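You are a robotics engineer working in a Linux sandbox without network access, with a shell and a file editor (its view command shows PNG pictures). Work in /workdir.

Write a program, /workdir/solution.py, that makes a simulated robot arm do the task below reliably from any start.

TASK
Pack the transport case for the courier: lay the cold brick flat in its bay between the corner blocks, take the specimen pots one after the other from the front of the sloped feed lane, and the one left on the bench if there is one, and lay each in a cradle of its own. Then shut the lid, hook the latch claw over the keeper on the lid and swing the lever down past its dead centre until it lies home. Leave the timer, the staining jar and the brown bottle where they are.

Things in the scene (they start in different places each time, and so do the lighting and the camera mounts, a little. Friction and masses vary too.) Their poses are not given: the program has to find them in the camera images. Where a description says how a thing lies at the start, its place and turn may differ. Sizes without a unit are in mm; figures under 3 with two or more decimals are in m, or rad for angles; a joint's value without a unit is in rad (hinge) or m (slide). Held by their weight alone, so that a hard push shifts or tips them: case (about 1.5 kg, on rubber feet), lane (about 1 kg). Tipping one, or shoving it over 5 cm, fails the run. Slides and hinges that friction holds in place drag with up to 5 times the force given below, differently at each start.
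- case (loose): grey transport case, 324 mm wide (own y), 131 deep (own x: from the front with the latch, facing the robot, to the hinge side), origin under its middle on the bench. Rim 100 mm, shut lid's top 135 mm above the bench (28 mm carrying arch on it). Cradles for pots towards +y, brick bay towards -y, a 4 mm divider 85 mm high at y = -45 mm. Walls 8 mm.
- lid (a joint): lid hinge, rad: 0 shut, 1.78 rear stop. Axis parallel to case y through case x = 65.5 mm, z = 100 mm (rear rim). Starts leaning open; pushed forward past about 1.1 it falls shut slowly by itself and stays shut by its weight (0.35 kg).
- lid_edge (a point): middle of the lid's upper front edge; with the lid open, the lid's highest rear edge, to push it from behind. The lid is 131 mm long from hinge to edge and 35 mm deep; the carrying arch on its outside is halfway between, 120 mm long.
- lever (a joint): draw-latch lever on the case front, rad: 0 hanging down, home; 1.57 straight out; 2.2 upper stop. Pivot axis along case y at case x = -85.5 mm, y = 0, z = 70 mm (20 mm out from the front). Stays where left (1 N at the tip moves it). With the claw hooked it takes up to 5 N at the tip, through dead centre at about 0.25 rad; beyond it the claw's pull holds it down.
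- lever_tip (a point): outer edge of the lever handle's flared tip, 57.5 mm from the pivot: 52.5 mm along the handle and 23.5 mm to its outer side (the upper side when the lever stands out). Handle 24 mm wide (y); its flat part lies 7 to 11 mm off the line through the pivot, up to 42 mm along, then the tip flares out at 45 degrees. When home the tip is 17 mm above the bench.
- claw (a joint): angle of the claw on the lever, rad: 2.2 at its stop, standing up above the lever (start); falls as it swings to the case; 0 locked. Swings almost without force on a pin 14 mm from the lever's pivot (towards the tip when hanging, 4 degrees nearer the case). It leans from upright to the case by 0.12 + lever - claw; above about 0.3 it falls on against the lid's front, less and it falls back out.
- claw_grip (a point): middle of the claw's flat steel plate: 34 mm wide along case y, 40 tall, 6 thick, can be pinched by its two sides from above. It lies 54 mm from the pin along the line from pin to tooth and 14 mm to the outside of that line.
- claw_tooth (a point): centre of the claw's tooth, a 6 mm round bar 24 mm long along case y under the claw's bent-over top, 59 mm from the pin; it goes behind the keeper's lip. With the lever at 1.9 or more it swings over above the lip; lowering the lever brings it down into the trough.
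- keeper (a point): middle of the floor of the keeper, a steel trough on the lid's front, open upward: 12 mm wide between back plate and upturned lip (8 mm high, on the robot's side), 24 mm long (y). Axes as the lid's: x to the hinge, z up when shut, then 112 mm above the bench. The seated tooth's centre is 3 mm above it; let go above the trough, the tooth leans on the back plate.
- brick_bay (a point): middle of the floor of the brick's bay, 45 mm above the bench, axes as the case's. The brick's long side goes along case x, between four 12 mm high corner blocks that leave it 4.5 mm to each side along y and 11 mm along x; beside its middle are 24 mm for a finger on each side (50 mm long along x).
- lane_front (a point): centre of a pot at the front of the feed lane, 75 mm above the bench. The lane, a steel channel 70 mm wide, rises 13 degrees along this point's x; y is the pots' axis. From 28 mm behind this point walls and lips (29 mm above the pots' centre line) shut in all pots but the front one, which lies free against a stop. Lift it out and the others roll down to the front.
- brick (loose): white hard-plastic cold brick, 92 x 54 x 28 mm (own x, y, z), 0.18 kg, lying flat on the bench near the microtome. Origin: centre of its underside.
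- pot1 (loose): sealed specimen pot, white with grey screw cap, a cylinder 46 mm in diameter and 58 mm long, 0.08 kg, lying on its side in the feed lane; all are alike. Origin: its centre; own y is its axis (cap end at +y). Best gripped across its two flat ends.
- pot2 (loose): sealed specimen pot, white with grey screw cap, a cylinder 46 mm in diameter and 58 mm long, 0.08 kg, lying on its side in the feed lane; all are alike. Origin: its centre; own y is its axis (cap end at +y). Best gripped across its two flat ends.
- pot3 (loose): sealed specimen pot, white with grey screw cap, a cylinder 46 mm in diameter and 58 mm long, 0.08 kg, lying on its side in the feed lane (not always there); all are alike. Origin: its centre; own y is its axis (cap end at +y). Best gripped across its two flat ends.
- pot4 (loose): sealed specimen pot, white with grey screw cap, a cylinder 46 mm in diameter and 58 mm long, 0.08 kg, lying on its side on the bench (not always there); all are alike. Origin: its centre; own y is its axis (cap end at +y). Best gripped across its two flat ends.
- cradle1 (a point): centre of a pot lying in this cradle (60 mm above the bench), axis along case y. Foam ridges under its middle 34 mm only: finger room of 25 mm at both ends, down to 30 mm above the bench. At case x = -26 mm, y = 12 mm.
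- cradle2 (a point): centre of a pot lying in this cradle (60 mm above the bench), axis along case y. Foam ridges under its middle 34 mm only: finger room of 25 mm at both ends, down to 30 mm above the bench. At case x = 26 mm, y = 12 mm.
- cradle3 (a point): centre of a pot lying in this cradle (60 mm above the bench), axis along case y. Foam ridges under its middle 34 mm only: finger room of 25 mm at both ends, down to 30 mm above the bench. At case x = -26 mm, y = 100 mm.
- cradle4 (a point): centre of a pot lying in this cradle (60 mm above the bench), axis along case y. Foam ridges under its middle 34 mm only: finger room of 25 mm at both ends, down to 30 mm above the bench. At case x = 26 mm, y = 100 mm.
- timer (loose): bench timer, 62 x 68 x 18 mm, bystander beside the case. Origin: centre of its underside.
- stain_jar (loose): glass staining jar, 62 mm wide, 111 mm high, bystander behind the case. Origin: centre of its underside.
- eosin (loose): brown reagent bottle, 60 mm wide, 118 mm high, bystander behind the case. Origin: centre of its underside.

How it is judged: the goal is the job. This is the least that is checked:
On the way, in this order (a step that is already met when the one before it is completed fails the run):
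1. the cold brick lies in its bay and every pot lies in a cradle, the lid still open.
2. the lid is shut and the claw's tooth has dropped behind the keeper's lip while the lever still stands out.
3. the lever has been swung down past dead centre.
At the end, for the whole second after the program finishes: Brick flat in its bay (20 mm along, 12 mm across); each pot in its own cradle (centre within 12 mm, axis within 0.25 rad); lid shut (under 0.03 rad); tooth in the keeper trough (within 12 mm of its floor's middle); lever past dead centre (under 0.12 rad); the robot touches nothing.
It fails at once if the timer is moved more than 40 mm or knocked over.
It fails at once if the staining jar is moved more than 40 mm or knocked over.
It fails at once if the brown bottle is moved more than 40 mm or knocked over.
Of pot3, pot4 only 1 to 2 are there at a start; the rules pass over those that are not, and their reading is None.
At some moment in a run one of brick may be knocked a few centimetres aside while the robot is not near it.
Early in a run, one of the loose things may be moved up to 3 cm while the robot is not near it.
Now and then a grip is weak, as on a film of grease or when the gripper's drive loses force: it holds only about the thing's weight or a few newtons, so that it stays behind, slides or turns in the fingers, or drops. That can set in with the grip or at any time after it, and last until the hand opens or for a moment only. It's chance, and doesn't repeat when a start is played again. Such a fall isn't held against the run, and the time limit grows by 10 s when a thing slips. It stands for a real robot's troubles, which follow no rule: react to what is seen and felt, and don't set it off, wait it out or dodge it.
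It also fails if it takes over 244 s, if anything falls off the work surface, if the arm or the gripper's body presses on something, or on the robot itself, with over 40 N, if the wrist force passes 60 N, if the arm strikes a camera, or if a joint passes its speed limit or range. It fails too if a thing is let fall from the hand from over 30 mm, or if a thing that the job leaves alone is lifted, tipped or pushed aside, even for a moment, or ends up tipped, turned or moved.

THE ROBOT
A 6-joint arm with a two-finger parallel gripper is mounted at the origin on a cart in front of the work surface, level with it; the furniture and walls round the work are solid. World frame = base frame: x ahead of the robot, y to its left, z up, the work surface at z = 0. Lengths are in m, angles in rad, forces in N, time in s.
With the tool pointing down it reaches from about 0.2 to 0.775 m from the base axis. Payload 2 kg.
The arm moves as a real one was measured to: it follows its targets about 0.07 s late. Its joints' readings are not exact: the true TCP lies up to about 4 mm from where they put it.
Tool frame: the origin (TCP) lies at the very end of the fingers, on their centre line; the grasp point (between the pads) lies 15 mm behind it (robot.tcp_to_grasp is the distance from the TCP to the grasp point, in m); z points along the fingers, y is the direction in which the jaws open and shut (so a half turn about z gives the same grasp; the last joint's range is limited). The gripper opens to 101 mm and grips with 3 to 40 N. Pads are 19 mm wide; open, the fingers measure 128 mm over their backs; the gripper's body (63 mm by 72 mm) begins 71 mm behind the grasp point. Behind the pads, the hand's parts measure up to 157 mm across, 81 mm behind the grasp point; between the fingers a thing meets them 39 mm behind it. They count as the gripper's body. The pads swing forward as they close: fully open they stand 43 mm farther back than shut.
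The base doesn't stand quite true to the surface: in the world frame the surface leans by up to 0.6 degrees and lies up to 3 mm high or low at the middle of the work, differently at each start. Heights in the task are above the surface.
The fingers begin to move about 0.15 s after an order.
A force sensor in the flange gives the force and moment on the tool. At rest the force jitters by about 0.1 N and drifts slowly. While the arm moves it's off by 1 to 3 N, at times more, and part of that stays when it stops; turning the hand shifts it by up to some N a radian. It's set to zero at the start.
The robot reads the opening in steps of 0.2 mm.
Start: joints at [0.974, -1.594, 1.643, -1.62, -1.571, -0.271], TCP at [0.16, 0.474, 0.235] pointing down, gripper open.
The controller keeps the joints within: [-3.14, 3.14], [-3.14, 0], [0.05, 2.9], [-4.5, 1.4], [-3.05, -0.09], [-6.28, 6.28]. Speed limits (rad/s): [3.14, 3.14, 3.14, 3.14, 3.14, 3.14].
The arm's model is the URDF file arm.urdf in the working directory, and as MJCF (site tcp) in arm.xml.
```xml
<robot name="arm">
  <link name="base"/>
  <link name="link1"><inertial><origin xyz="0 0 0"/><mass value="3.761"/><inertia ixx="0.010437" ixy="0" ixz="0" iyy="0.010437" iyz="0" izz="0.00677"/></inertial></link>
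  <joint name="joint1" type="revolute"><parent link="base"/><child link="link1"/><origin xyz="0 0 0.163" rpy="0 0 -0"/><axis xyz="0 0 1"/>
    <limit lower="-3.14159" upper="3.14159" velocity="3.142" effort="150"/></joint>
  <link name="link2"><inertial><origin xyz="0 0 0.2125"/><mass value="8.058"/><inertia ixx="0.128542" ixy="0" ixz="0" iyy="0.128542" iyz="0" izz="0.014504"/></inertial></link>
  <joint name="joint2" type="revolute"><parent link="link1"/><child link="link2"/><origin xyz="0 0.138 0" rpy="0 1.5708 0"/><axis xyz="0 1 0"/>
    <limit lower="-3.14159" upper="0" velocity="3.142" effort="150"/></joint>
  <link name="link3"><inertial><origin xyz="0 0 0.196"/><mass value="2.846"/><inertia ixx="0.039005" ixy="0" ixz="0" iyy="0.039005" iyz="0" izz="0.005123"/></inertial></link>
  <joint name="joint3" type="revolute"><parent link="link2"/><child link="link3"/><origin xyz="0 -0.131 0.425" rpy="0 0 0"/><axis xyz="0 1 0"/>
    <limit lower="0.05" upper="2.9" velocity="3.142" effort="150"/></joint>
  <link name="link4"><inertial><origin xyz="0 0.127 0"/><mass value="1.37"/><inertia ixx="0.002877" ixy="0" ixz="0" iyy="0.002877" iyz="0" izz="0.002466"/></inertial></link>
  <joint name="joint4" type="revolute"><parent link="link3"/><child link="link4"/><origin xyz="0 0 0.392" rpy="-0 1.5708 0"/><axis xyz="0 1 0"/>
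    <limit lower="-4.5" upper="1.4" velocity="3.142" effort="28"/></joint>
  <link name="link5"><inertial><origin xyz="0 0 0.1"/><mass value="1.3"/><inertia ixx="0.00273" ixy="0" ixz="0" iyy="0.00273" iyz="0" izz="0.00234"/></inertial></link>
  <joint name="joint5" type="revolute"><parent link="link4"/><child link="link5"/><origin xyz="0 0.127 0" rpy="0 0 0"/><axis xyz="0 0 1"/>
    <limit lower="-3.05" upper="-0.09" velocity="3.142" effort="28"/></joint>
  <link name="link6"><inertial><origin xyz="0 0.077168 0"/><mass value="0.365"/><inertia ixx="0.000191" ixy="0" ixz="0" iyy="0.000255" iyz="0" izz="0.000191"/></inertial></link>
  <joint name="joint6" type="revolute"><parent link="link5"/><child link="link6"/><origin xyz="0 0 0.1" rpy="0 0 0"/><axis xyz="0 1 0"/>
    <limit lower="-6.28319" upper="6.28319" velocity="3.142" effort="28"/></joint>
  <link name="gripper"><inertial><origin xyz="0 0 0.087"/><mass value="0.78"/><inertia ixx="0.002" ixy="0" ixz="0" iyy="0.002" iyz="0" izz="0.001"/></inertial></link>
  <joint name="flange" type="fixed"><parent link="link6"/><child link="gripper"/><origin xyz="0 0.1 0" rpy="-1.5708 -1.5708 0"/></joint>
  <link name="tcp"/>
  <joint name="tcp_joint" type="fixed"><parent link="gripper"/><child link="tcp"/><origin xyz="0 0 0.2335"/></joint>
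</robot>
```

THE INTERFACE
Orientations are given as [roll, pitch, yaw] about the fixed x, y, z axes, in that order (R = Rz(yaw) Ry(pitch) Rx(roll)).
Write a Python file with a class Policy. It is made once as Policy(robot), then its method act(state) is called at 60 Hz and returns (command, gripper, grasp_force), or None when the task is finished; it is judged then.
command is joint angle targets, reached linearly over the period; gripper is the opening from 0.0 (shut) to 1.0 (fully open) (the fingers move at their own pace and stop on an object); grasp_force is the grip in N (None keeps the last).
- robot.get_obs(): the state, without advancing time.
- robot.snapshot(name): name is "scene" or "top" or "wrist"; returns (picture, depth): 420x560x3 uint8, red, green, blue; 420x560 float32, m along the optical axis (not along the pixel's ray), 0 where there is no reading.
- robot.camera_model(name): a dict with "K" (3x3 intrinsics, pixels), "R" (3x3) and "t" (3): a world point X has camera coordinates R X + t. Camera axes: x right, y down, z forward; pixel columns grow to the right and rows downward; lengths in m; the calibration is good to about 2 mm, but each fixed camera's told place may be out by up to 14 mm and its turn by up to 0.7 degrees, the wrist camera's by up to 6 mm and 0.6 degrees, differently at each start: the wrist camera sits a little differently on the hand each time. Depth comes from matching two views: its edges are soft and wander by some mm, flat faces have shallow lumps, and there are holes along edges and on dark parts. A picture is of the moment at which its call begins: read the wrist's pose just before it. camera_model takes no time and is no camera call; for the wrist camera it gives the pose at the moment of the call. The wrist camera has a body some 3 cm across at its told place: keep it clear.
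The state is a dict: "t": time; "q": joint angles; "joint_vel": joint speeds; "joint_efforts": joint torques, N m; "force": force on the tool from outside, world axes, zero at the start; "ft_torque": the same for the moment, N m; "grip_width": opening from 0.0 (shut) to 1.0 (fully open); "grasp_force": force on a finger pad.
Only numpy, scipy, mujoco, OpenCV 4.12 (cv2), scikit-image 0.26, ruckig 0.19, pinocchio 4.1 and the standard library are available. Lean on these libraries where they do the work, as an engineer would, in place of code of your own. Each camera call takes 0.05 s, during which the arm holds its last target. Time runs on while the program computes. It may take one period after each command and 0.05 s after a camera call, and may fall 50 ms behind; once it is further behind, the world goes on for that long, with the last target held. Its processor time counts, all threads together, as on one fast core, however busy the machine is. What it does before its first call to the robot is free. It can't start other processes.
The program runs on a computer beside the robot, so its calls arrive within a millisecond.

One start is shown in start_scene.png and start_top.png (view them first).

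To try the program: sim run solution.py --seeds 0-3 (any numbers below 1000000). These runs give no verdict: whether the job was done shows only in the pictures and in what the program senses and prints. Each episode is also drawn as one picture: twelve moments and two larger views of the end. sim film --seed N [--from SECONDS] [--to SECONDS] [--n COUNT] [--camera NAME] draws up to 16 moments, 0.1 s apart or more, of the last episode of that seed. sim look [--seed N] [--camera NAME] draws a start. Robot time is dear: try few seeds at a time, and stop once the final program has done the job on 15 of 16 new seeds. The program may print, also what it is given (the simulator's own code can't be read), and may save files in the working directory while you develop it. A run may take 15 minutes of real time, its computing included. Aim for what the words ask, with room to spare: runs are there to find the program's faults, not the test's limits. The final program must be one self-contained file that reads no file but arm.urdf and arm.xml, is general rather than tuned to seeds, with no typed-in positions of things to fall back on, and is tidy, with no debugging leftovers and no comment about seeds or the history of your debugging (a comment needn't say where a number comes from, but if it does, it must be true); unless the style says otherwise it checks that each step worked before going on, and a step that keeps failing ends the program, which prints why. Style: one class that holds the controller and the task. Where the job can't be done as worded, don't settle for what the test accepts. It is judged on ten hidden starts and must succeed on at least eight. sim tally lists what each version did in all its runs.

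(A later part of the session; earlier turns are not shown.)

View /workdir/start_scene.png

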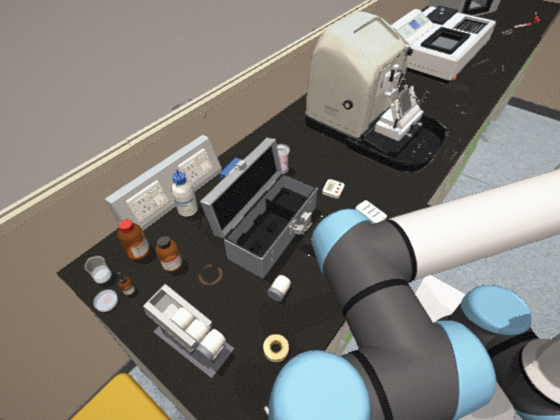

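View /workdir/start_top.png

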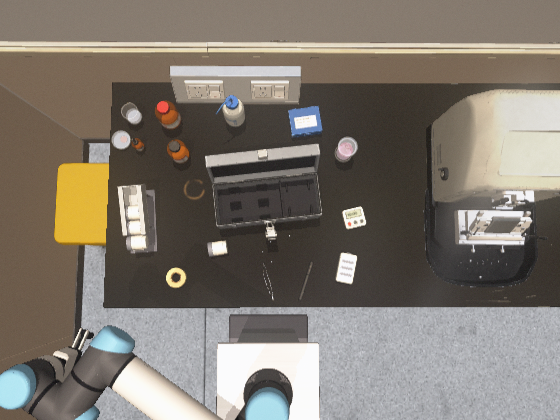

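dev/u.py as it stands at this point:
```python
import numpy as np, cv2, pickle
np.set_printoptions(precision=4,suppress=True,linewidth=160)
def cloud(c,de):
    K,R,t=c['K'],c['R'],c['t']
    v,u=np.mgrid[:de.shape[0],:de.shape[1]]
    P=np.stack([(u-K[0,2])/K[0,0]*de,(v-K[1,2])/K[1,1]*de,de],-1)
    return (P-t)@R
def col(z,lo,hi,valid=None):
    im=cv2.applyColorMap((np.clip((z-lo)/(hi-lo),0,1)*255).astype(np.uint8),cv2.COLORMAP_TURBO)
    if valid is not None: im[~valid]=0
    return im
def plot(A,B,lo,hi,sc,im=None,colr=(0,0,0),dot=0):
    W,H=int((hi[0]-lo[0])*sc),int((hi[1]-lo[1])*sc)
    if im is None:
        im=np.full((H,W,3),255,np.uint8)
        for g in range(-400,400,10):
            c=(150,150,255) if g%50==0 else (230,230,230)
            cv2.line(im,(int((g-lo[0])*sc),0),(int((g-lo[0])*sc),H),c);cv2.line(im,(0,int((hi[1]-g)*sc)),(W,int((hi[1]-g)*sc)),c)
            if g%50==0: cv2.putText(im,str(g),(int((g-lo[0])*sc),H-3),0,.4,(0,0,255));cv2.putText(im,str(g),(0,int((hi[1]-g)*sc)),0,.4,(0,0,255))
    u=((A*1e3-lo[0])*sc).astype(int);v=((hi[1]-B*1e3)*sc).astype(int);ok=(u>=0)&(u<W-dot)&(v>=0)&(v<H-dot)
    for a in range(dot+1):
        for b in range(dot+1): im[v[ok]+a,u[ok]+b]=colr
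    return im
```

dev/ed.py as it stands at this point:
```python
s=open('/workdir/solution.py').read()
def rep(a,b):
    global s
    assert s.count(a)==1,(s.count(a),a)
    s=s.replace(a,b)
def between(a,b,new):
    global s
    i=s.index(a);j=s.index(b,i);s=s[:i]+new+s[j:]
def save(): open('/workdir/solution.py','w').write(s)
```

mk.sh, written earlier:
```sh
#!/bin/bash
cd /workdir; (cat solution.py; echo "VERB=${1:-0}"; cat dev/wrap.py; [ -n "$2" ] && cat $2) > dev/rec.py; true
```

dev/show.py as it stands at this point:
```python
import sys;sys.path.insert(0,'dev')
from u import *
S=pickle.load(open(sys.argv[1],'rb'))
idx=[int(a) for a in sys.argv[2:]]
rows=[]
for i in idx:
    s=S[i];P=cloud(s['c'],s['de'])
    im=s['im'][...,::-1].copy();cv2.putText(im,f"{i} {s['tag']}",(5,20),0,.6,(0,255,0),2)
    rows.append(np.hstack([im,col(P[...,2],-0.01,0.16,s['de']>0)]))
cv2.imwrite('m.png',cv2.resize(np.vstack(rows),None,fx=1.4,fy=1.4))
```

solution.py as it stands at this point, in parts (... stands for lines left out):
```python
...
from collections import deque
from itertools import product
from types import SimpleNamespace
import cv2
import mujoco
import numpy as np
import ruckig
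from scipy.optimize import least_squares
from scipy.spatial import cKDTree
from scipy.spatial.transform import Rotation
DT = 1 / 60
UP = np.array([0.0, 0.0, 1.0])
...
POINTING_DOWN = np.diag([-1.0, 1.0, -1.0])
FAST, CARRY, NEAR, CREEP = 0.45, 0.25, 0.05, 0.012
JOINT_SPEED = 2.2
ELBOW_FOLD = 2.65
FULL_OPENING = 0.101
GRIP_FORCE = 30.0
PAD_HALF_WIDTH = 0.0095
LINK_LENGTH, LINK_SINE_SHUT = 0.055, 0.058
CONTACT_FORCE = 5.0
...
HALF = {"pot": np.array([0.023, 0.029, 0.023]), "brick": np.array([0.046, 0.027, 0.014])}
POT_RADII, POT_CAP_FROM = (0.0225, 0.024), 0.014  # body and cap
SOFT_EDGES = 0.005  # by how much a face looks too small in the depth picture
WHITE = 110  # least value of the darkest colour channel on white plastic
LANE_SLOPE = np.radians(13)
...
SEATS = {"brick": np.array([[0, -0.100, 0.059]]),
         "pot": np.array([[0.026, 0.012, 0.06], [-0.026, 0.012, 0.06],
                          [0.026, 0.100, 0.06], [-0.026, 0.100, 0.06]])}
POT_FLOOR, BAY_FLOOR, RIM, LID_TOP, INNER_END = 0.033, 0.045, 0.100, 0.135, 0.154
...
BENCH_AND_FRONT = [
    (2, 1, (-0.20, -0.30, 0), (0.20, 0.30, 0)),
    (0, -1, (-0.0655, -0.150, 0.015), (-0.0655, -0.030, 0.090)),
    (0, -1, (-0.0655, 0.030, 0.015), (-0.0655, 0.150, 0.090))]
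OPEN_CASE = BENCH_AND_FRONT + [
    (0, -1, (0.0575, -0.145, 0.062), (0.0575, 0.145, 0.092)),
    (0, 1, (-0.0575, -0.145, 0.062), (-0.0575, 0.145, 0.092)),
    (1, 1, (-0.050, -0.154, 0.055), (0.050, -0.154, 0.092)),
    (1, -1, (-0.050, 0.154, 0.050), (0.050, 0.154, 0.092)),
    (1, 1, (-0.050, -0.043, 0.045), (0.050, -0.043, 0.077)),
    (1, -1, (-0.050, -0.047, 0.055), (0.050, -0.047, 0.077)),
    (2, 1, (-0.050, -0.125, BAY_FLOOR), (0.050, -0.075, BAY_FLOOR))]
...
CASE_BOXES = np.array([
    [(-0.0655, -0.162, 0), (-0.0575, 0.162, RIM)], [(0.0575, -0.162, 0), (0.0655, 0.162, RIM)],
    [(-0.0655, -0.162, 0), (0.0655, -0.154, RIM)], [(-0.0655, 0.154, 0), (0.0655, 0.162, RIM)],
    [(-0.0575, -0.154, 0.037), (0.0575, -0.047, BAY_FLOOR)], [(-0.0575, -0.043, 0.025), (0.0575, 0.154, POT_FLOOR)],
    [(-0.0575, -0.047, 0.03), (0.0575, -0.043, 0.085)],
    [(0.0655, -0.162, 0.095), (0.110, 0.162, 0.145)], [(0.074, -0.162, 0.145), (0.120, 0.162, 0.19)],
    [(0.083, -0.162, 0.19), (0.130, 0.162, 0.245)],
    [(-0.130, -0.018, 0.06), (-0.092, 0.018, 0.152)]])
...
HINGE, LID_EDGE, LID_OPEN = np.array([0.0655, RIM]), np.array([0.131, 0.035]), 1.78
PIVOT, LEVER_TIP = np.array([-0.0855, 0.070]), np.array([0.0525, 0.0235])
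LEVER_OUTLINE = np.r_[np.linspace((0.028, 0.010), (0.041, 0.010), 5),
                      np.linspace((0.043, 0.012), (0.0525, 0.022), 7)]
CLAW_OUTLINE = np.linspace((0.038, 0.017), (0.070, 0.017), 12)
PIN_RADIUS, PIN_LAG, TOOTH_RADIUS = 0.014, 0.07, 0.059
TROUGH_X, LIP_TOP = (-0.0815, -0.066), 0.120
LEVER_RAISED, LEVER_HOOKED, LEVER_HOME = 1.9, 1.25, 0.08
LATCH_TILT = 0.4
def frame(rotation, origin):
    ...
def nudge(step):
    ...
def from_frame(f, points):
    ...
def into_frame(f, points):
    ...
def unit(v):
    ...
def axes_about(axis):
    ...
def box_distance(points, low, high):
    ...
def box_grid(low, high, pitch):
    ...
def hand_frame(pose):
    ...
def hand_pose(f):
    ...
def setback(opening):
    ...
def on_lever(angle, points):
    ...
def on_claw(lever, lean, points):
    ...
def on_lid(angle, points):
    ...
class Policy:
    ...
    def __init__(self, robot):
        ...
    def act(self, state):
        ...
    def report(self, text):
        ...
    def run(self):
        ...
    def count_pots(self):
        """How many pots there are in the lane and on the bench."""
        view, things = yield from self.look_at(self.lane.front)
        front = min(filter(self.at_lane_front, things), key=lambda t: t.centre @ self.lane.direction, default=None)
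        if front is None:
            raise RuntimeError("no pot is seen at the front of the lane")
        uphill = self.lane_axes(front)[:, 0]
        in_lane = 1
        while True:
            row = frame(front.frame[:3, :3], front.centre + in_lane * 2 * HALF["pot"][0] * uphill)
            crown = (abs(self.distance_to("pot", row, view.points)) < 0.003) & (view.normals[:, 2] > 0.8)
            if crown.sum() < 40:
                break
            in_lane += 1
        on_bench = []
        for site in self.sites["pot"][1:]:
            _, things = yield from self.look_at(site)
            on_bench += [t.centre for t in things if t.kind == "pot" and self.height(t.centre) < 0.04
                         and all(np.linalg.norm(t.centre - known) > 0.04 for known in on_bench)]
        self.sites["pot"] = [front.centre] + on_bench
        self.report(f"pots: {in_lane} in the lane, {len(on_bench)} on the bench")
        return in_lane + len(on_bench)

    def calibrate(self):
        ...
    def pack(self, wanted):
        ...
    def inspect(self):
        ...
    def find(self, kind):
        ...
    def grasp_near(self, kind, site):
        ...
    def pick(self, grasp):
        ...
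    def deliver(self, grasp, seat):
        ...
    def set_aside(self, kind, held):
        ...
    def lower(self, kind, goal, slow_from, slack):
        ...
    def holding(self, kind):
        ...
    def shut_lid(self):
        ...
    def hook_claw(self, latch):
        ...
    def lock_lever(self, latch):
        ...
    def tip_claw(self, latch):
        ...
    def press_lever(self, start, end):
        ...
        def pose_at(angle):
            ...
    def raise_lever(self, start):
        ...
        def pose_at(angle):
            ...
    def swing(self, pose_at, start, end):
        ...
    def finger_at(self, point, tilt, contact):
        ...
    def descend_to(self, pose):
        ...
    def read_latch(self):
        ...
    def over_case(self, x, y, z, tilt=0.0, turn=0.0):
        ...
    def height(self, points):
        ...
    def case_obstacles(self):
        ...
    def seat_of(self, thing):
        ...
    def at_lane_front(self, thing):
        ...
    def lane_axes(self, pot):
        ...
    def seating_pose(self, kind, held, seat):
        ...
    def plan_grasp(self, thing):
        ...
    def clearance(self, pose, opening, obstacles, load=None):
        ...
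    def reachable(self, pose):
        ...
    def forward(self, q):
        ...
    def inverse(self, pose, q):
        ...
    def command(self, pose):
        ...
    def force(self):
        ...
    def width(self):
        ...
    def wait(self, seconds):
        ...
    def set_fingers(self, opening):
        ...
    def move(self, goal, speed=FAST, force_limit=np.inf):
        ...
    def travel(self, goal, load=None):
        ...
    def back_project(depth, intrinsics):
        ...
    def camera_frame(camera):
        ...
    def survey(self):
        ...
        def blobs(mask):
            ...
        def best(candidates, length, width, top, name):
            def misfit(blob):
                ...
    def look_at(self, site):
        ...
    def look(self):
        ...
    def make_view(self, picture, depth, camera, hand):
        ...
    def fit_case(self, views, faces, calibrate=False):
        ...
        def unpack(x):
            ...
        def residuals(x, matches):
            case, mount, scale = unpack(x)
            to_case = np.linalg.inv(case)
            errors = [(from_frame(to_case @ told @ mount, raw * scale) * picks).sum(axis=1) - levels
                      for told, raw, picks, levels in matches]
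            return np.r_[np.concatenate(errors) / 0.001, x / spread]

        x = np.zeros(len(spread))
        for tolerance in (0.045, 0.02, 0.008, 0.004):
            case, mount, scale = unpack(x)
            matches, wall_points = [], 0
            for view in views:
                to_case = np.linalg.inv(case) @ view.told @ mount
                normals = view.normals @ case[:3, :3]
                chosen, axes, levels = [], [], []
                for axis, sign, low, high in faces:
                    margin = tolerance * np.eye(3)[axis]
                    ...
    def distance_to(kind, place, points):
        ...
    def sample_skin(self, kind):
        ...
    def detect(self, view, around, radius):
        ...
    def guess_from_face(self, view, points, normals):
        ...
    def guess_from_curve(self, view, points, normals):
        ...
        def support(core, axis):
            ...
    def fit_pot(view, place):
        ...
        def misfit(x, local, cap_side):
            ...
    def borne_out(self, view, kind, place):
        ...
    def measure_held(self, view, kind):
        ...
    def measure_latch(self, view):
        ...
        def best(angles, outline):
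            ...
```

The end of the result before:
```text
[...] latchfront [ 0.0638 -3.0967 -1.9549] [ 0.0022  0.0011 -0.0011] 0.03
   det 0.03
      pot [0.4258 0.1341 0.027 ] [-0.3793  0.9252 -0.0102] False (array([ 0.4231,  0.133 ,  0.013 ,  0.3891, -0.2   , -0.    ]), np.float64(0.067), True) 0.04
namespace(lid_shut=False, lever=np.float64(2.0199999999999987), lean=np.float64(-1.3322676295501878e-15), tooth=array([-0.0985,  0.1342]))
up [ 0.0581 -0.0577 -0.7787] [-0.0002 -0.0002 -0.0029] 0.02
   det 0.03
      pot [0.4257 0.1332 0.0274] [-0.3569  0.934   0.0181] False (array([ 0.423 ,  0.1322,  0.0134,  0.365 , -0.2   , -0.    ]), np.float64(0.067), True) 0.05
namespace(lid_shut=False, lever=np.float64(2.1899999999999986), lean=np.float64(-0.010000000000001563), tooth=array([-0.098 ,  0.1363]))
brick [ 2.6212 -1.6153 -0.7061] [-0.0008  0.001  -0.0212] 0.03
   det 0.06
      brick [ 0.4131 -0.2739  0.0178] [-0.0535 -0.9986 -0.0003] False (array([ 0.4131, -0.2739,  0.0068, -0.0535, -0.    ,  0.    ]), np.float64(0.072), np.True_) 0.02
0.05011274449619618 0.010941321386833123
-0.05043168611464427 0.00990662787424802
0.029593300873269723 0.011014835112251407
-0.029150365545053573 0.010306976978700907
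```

```bash
cd /workdir; dev/mk.sh 1; time sim run dev/rec.py --seeds 0
```

```text
seed 0: ran (48.18 s, 1.18 s of it while the program computed)
  peaks (forces smoothed over 0.04 s; joint_speed as a share of its limit): {'wrist_N': 12.5, 'joint_speed': 0.7}
  printed:
        look_at 2.0 [('p', -148, 295, 81), ('p', -61, 321, 102), ('p', -105, 309, 91)]
        look_at 3.5 [('p', -156, 77, 27)]
       3.5 s  pots: 4 in the lane, 1 on the bench
       case [0.562 0.041 0.007] -0.109 [0.9942 0.9942 0.9925]
        contact 15.9 short by [ 0.  -0.1 13.4] 0.012
      16.6 s  wrist camera corrected by [-5.  -2.9  1. ] mm
        look_at 18.4 [('b', -113, -331, 14)]
        pick brick [-0.113 -0.331  0.014] [-0.06 -0.    0.  ] 0.072 True
       case shift [-0.1 -0.1 -0.3] [-0.001  0.001 -0.   ]
        deliver 26.2 [('b', -1, -98, 133)]
        held (array([  0.7,   0. , -10. ]), array([ 0.01, -1.  ,  0.  ]), array([ 0., -0., -1.])) 0.0535
        contact 29.3 short by [-0.   0.   2.9] 0.012
       case shift [14.1 -0.7 28.3] [-0.01  -0.202  0.001]
        inspect 32.4 [('p', 74, 15, 42), ('p', 72, -85, 41), ('p', 72, 70, 42)]
      32.4 s  seated: 0 brick, 0 pots; lying wrong in the case: 0
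        look_at 35.3 []
        look_at 38.0 [('p', -159, 78, 26)]
        look_at 43.9 []
        look_at 46.6 [('p', -159, 78, 26)]
      46.6 s  stopped: a brick is still missing, and none is seen where the hand can get at it
    data/r_2190647.pkl
seed 0 drawn, picture: /workdir/pics/film_3_0.png
1 run

real	1m6.031s
user	0m0.027s
sys	0m0.008s
```

```bash
cd /workdir; cat > dev/showr.py <<'E'
import sys;sys.path[:0]=['dev','.']
from u import *
import glob,os
f=sys.argv[1] if sys.argv[1]!='l' else max(glob.glob('data/r_*'),key=os.path.getmtime)
D=pickle.load(open(f,'rb'));S=D['rec']
print([(i,s['tag']) for i,s in enumerate(S)])
idx=[int(a) for a in sys.argv[2:]]
ims=[]
for i in idx:
    s=S[i];im=s['im'][...,::-1].copy();cv2.putText(im,f"{i} {s['tag']}",(5,20),0,.6,(0,255,0),2);ims.append(im)
while len(ims)%3: ims.append(ims[0]*0)
if ims: cv2.imwrite('m.png',np.vstack([np.hstack(ims[i:i+3]) for i in range(0,len(ims),3)]))
E
python3 dev/showr.py l 0 5 6 7 8 9
```

View /workdir/m.png

```text
[(0, 'look_at 2.0'), (1, 'look_at 3.5'), (2, 'calibrate 7.2'), (3, 'calibrate 9.0'), (4, 'calibrate 10.8'), (5, 'calibrate 11.9'), (6, 'look_at 18.4'), (7, 'deliver 26.2'), (8, 'inspect 32.4'), (9, 'look_at 35.3'), (10, 'look_at 38.0'), (11, 'look_at 43.9'), (12, 'look_at 46.6')]
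```

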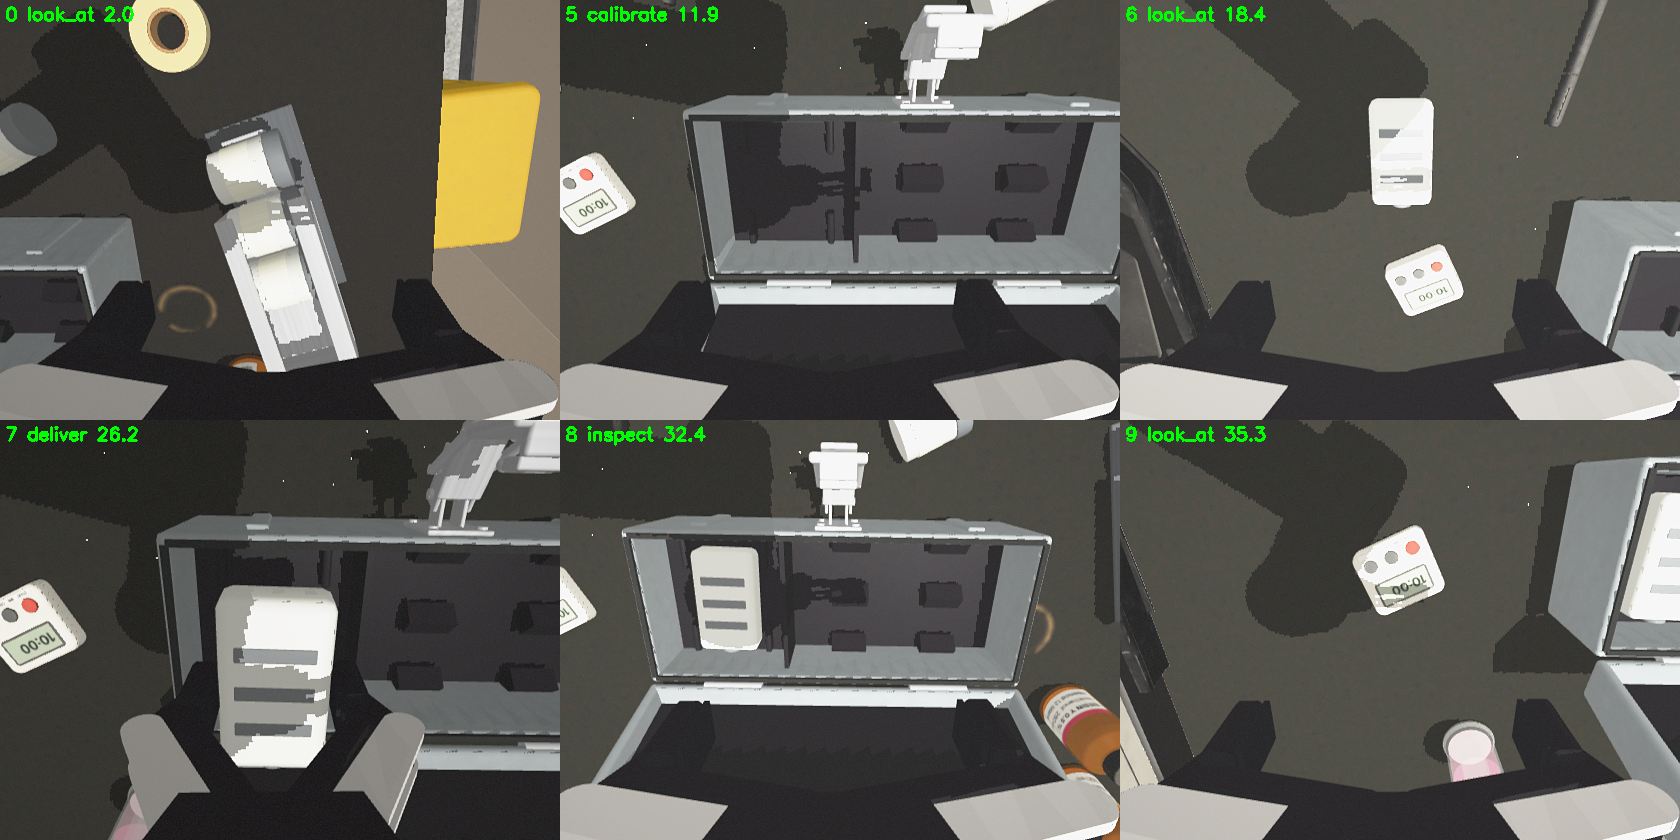

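```bash
cd /workdir; cat > dev/ed3.py <<'E'
from ed import *
rep('''margin = tolerance * np.eye(3)[axis]''','''margin = np.minimum(tolerance, (1, 1, 0.014)) * np.eye(3)[axis]''')
between('''        uphill = self.lane_axes(front)[:, 0]''','''        on_bench = []''','''        along, across, above = ((view.points - front.centre) @ self.lane_axes(front)).T
        radius = HALF["pot"][0]
        crowns = along[(abs(across) < 0.01) & (abs(above - radius) < 0.006) & (view.facing > 0.5)]
        in_lane = 1
        while np.count_nonzero(abs(crowns - 2 * radius * in_lane) < 0.008) > 20 and in_lane < 3:
            in_lane += 1
''')
save()
E
python3 dev/ed3.py
cat > dev/replay.py <<'E'
import sys,time,glob,os;sys.path[:0]=['dev','.']
from u import *
from solution import *
def load(f):
    f=f if f!='l' else max(glob.glob('data/r_*'),key=os.path.getmtime)
    D=pickle.load(open(f,'rb'))
    class R:
        def camera_model(s,n):return D['tops'][0][0]
        def snapshot(s,n):return D['tops'][0][1:]
    P=Policy(R());P.q=np.array([0.974,-1.594,1.643,-1.62,-1.571,-0.271]);P.pose=hand_pose(P.forward(P.q));P.survey()
    def V(i):
        s=D['rec'][i];P.case=s['case'].copy();P.mount_fix=s['mount'].copy();P.scale_fix=s['scale'].copy()
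        return P.make_view(s['im'],s['de'],s['c'],s['hand'])
    return D,P,V
if __name__=='__main__':
    D,P,V=load(sys.argv[1])
    for i in [int(a) for a in sys.argv[2:]] or range(len(D['rec'])):
        v=V(i);tag=D['rec'][i]['tag'];c=P.case.copy()
        if tag[:4] in('deli','insp'):
            P.fit_case([v],OPEN_CASE);d=np.linalg.inv(c)@P.case;print('  shift',d[:3,3]*1e3,Rotation.from_matrix(d[:3,:3]).as_rotvec())
        if tag[:4]=='read': print(i,tag,P.measure_latch(v));continue
        print(i,tag,[(t.kind[0],*np.round(into_frame(P.case,t.centre)*1e3).astype(int).tolist(),P.seat_of(t)) for t in P.detect(v,v.hand[:3,3],.25)])
E
python3 dev/replay.py l 0 6 7 8
python3 - <<'E'
import sys;sys.path[:0]=['dev','.']
from replay import *
D,P,V=load('l');v=V(0)
front=min(filter(P.at_lane_front,P.detect(v,P.lane.front,.25)),key=lambda t:t.centre@P.lane.direction)
along,across,above=((v.points-front.centre)@P.lane_axes(front)).T
c=along[(abs(across)<.01)&(abs(above-.023)<.006)&(v.facing>.5)]
print([np.count_nonzero(abs(c-.046*k)<.008) for k in range(5)])
for k in range(5): print(np.median(above[(abs(across)<.01)&(abs(along-.046*k)<.008)]))
L=D['log']
for a,b in((15.6,16.2),(29.0,29.8)):
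    for r in L[(L[:,0]>a)&(L[:,0]<b)][::2]: print(r[[0,3,9,10,11,12,13,14]])
for r in L[(L[:,0]>21)&(L[:,0]<22.6)][::4]: print(r[[0,3,9,10,11,12,13,14,15]])
E
```

```text
0 look_at 2.0 [('p', -148, 295, 81, None), ('p', -61, 321, 102, None), ('p', -105, 309, 91, None)]
6 look_at 18.4 [('b', -113, -331, 14, None)]
  shift [-0.1197 -0.1151 -0.3299] [-0.0007  0.0011 -0.0003]
7 deliver 26.2 [('b', -1, -98, 133, None)]
  shift [0.157  0.0927 0.0246] [0.0004 0.0004 0.0011]
8 inspect 32.4 [('b', 0, -98, 59, 0)]
[np.int64(156), np.int64(141), np.int64(132), np.int64(0), np.int64(0)]
0.022285958332006955
0.022437418281490207
0.022428308313034523
-0.021571073134349805
nan
[15.6083  0.0526  0.0535 -7.0954 -6.1595  0.0142 -0.      0.    ]
[15.6417  0.0522  0.0531 -6.1692 -6.0073 -0.4812 -0.      0.    ]
[15.675   0.0518  0.0528 -6.3612 -5.8172 -0.2225 -0.      0.    ]
[15.7083  0.0514  0.0523 -6.1924 -5.2492  0.5414 -0.      0.    ]
[15.7417  0.051   0.0519 -6.5012 -5.6731  0.1722 -0.      0.    ]
[15.775   0.0506  0.0515 -7.2016 -5.3404 -0.6114 -0.      0.    ]
[15.8083  0.0502  0.0511 -7.4841 -5.9384 -0.272  -0.      0.    ]
[15.8417  0.0498  0.0507 -7.9648 -5.6809 -0.1788 -0.      0.    ]
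[15.875   0.0494  0.0503 -7.9015 -5.5041  0.1754 -0.      0.    ]
[15.9083  0.049   0.0499 -8.0943 -4.9351 -0.2117 -0.      0.0001]
[ 15.9417   0.0497   0.0497 -12.9972  -3.31    12.5759   0.       6.391 ]
[ 15.975    0.0499   0.0497 -14.0635  -2.9739  14.1502   0.       7.2674]
[ 16.0083   0.0506   0.0498 -10.2583  -4.4844   3.706    0.       1.7665]
[16.0417  0.0521  0.05   -7.4267 -5.7303 -0.3617  0.      0.    ]
[16.075   0.0547  0.0505 -7.4179 -5.3875 -0.6734 -0.      0.    ]
[16.1083  0.0589  0.0516 -7.8873 -5.9006 -1.0836 -0.      0.    ]
[16.1417  0.0645  0.0538 -7.2473 -6.1039 -2.0182 -0.      0.    ]
[16.175   0.0712  0.0573 -7.3118 -6.0899 -2.0387 -0.      0.    ]
[29.0083  0.0564  0.0571 -7.1806 -5.8273 -1.2435  0.5301 30.7274]
[29.0417  0.056   0.0567 -7.4482 -6.0244 -1.9781  0.5301 30.7274]
[29.075   0.0556  0.0564 -6.9313 -6.2216 -1.7288  0.5301 30.7277]
[29.1083  0.0552  0.056  -7.7567 -6.6767 -1.4418  0.5301 30.7269]
[29.1417  0.0548  0.0556 -7.2301 -6.6655 -1.4313  0.5301 30.7275]
[29.175   0.0544  0.0552 -7.5456 -6.4477 -1.7247  0.5301 30.7282]
[29.2083  0.054   0.0548 -7.7469 -6.4967 -1.8395  0.5301 30.728 ]
[29.2417  0.0536  0.0544 -7.4734 -6.4432 -1.9935  0.5301 30.7277]
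[29.275   0.0532  0.054  -7.237  -5.9731 -2.0135  0.5301 30.728 ]
[29.3083  0.0528  0.0536 -7.7806 -6.0689 -0.8186  0.5301 30.7892]
[ 29.3417   0.0533   0.0533 -10.7168  -4.9636   9.2498   0.5301  31.576 ]
[ 29.375    0.0533   0.0533 -10.9623  -5.1544   9.6726   0.5301  31.6868]
[29.4083  0.0533  0.0535 -8.1933 -6.0744  2.1963  0.5301 31.0166]
[29.4417  0.0533  0.0535 -7.3569 -6.0373  0.0577  0.5301 30.9047]
[29.475   0.0533  0.0535 -6.9729 -6.0778  0.3978  0.5301 30.9003]
[29.5083  0.0533  0.0534 -8.0877 -5.5904 -1.2829  0.5432  1.328 ]
[29.5417  0.0533  0.0534 -7.9694 -5.461  -0.0377  0.5801  0.    ]
[29.575   0.0533  0.0534 -7.9768 -5.7552 -0.1967  0.6062  0.    ]
[29.6083  0.0533  0.0534 -7.6303 -5.5992 -0.3848  0.6083  0.    ]
[29.6417  0.0533  0.0533 -7.6853 -5.594  -0.4004  0.6083  0.    ]
[29.675   0.0533  0.0534 -7.9027 -5.7098 -0.3189  0.6083  0.    ]
[29.7083  0.0533  0.0534 -7.6929 -5.656  -0.1937  0.6083  0.    ]
[29.7417  0.0534  0.0534 -7.533  -5.5201 -0.2569  0.6083  0.    ]
[29.775   0.0534  0.0533 -7.9061 -5.5497 -0.2629  0.6083  0.    ]
[21.0083  0.0112  0.0147 -7.7884 -5.6278 -0.1543  0.7126  0.      0.072 ]
[21.075   0.0089  0.0119 -6.9866 -6.2808  0.1139  0.7126  0.      0.072 ]
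[21.1417  0.0074  0.0094 -7.4035 -5.7622  0.1119  0.7126  0.      0.072 ]
[21.2083  0.0064  0.0077 -7.5956 -6.0095  0.7815  0.7126  0.      0.072 ]
[21.275   0.0061  0.0066 -7.3954 -5.6566  0.2562  0.7126  0.      0.072 ]
[21.3417  0.006   0.0061 -7.8315 -5.6904  0.3554  0.7126  0.      0.072 ]
[21.4083  0.006   0.006  -7.9796 -5.2901  0.8607  0.7126  0.      0.072 ]
[21.475   0.006   0.006  -7.7866 -5.4402  0.573   0.7126  0.      0.    ]
[21.5417  0.006   0.006  -7.758  -5.5668  0.4776  0.7126  0.      0.    ]
[21.6083  0.006   0.0061 -7.8202 -5.4605  0.1849  0.7126  0.      0.    ]
[21.675   0.006   0.0061 -7.6662 -5.6332 -0.2677  0.6626  0.      0.    ]
[21.7417  0.006   0.006  -7.7706 -5.6612 -0.0191  0.5801  0.      0.    ]
[21.8083  0.006   0.0065 -9.3669 -3.739   8.9148  0.5301 27.6518  0.    ]
[21.875   0.006   0.0065 -8.9818 -4.783   7.6518  0.5301 27.8376  0.    ]
[21.9417  0.0061  0.0065 -8.9233 -4.5183  8.0283  0.5301 27.8372  0.    ]
[22.0083  0.0062  0.0065 -8.7824 -4.5635  7.8796  0.5301 27.8403  0.    ]
[22.075   0.0072  0.0066 -7.1938 -6.0416  2.2016  0.5301 29.4871  0.    ]
[22.1417  0.0093  0.007  -7.1493 -5.8105 -2.309   0.5301 30.7151  0.    ]
[22.2083  0.0128  0.0087 -7.4511 -5.6856 -3.1142  0.5301 30.7157  0.    ]
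[22.275   0.0177  0.0119 -7.9452 -5.9722 -2.7885  0.5301 30.7158  0.    ]
[22.3417  0.0236  0.0165 -7.4677 -5.8646 -2.834   0.5301 30.7169  0.    ]
[22.4083  0.0302  0.0222 -6.7661 -6.3459 -2.8567  0.5301 30.7162  0.    ]
[22.475   0.0369  0.0287 -7.4551 -6.3998 -2.6447  0.5301 30.7153  0.    ]
[22.5417  0.0435  0.0353 -7.5271 -6.3543 -2.7855  0.5301 30.7161  0.    ]
numpy/_core/fromnumeric.py:3860: RuntimeWarning: Mean of empty slice.
  return _methods._mean(a, axis=axis, dtype=dtype,
numpy/_core/_methods.py:144: RuntimeWarning: invalid value encountered in scalar divide
  ret = ret.dtype.type(ret / rcount)
```

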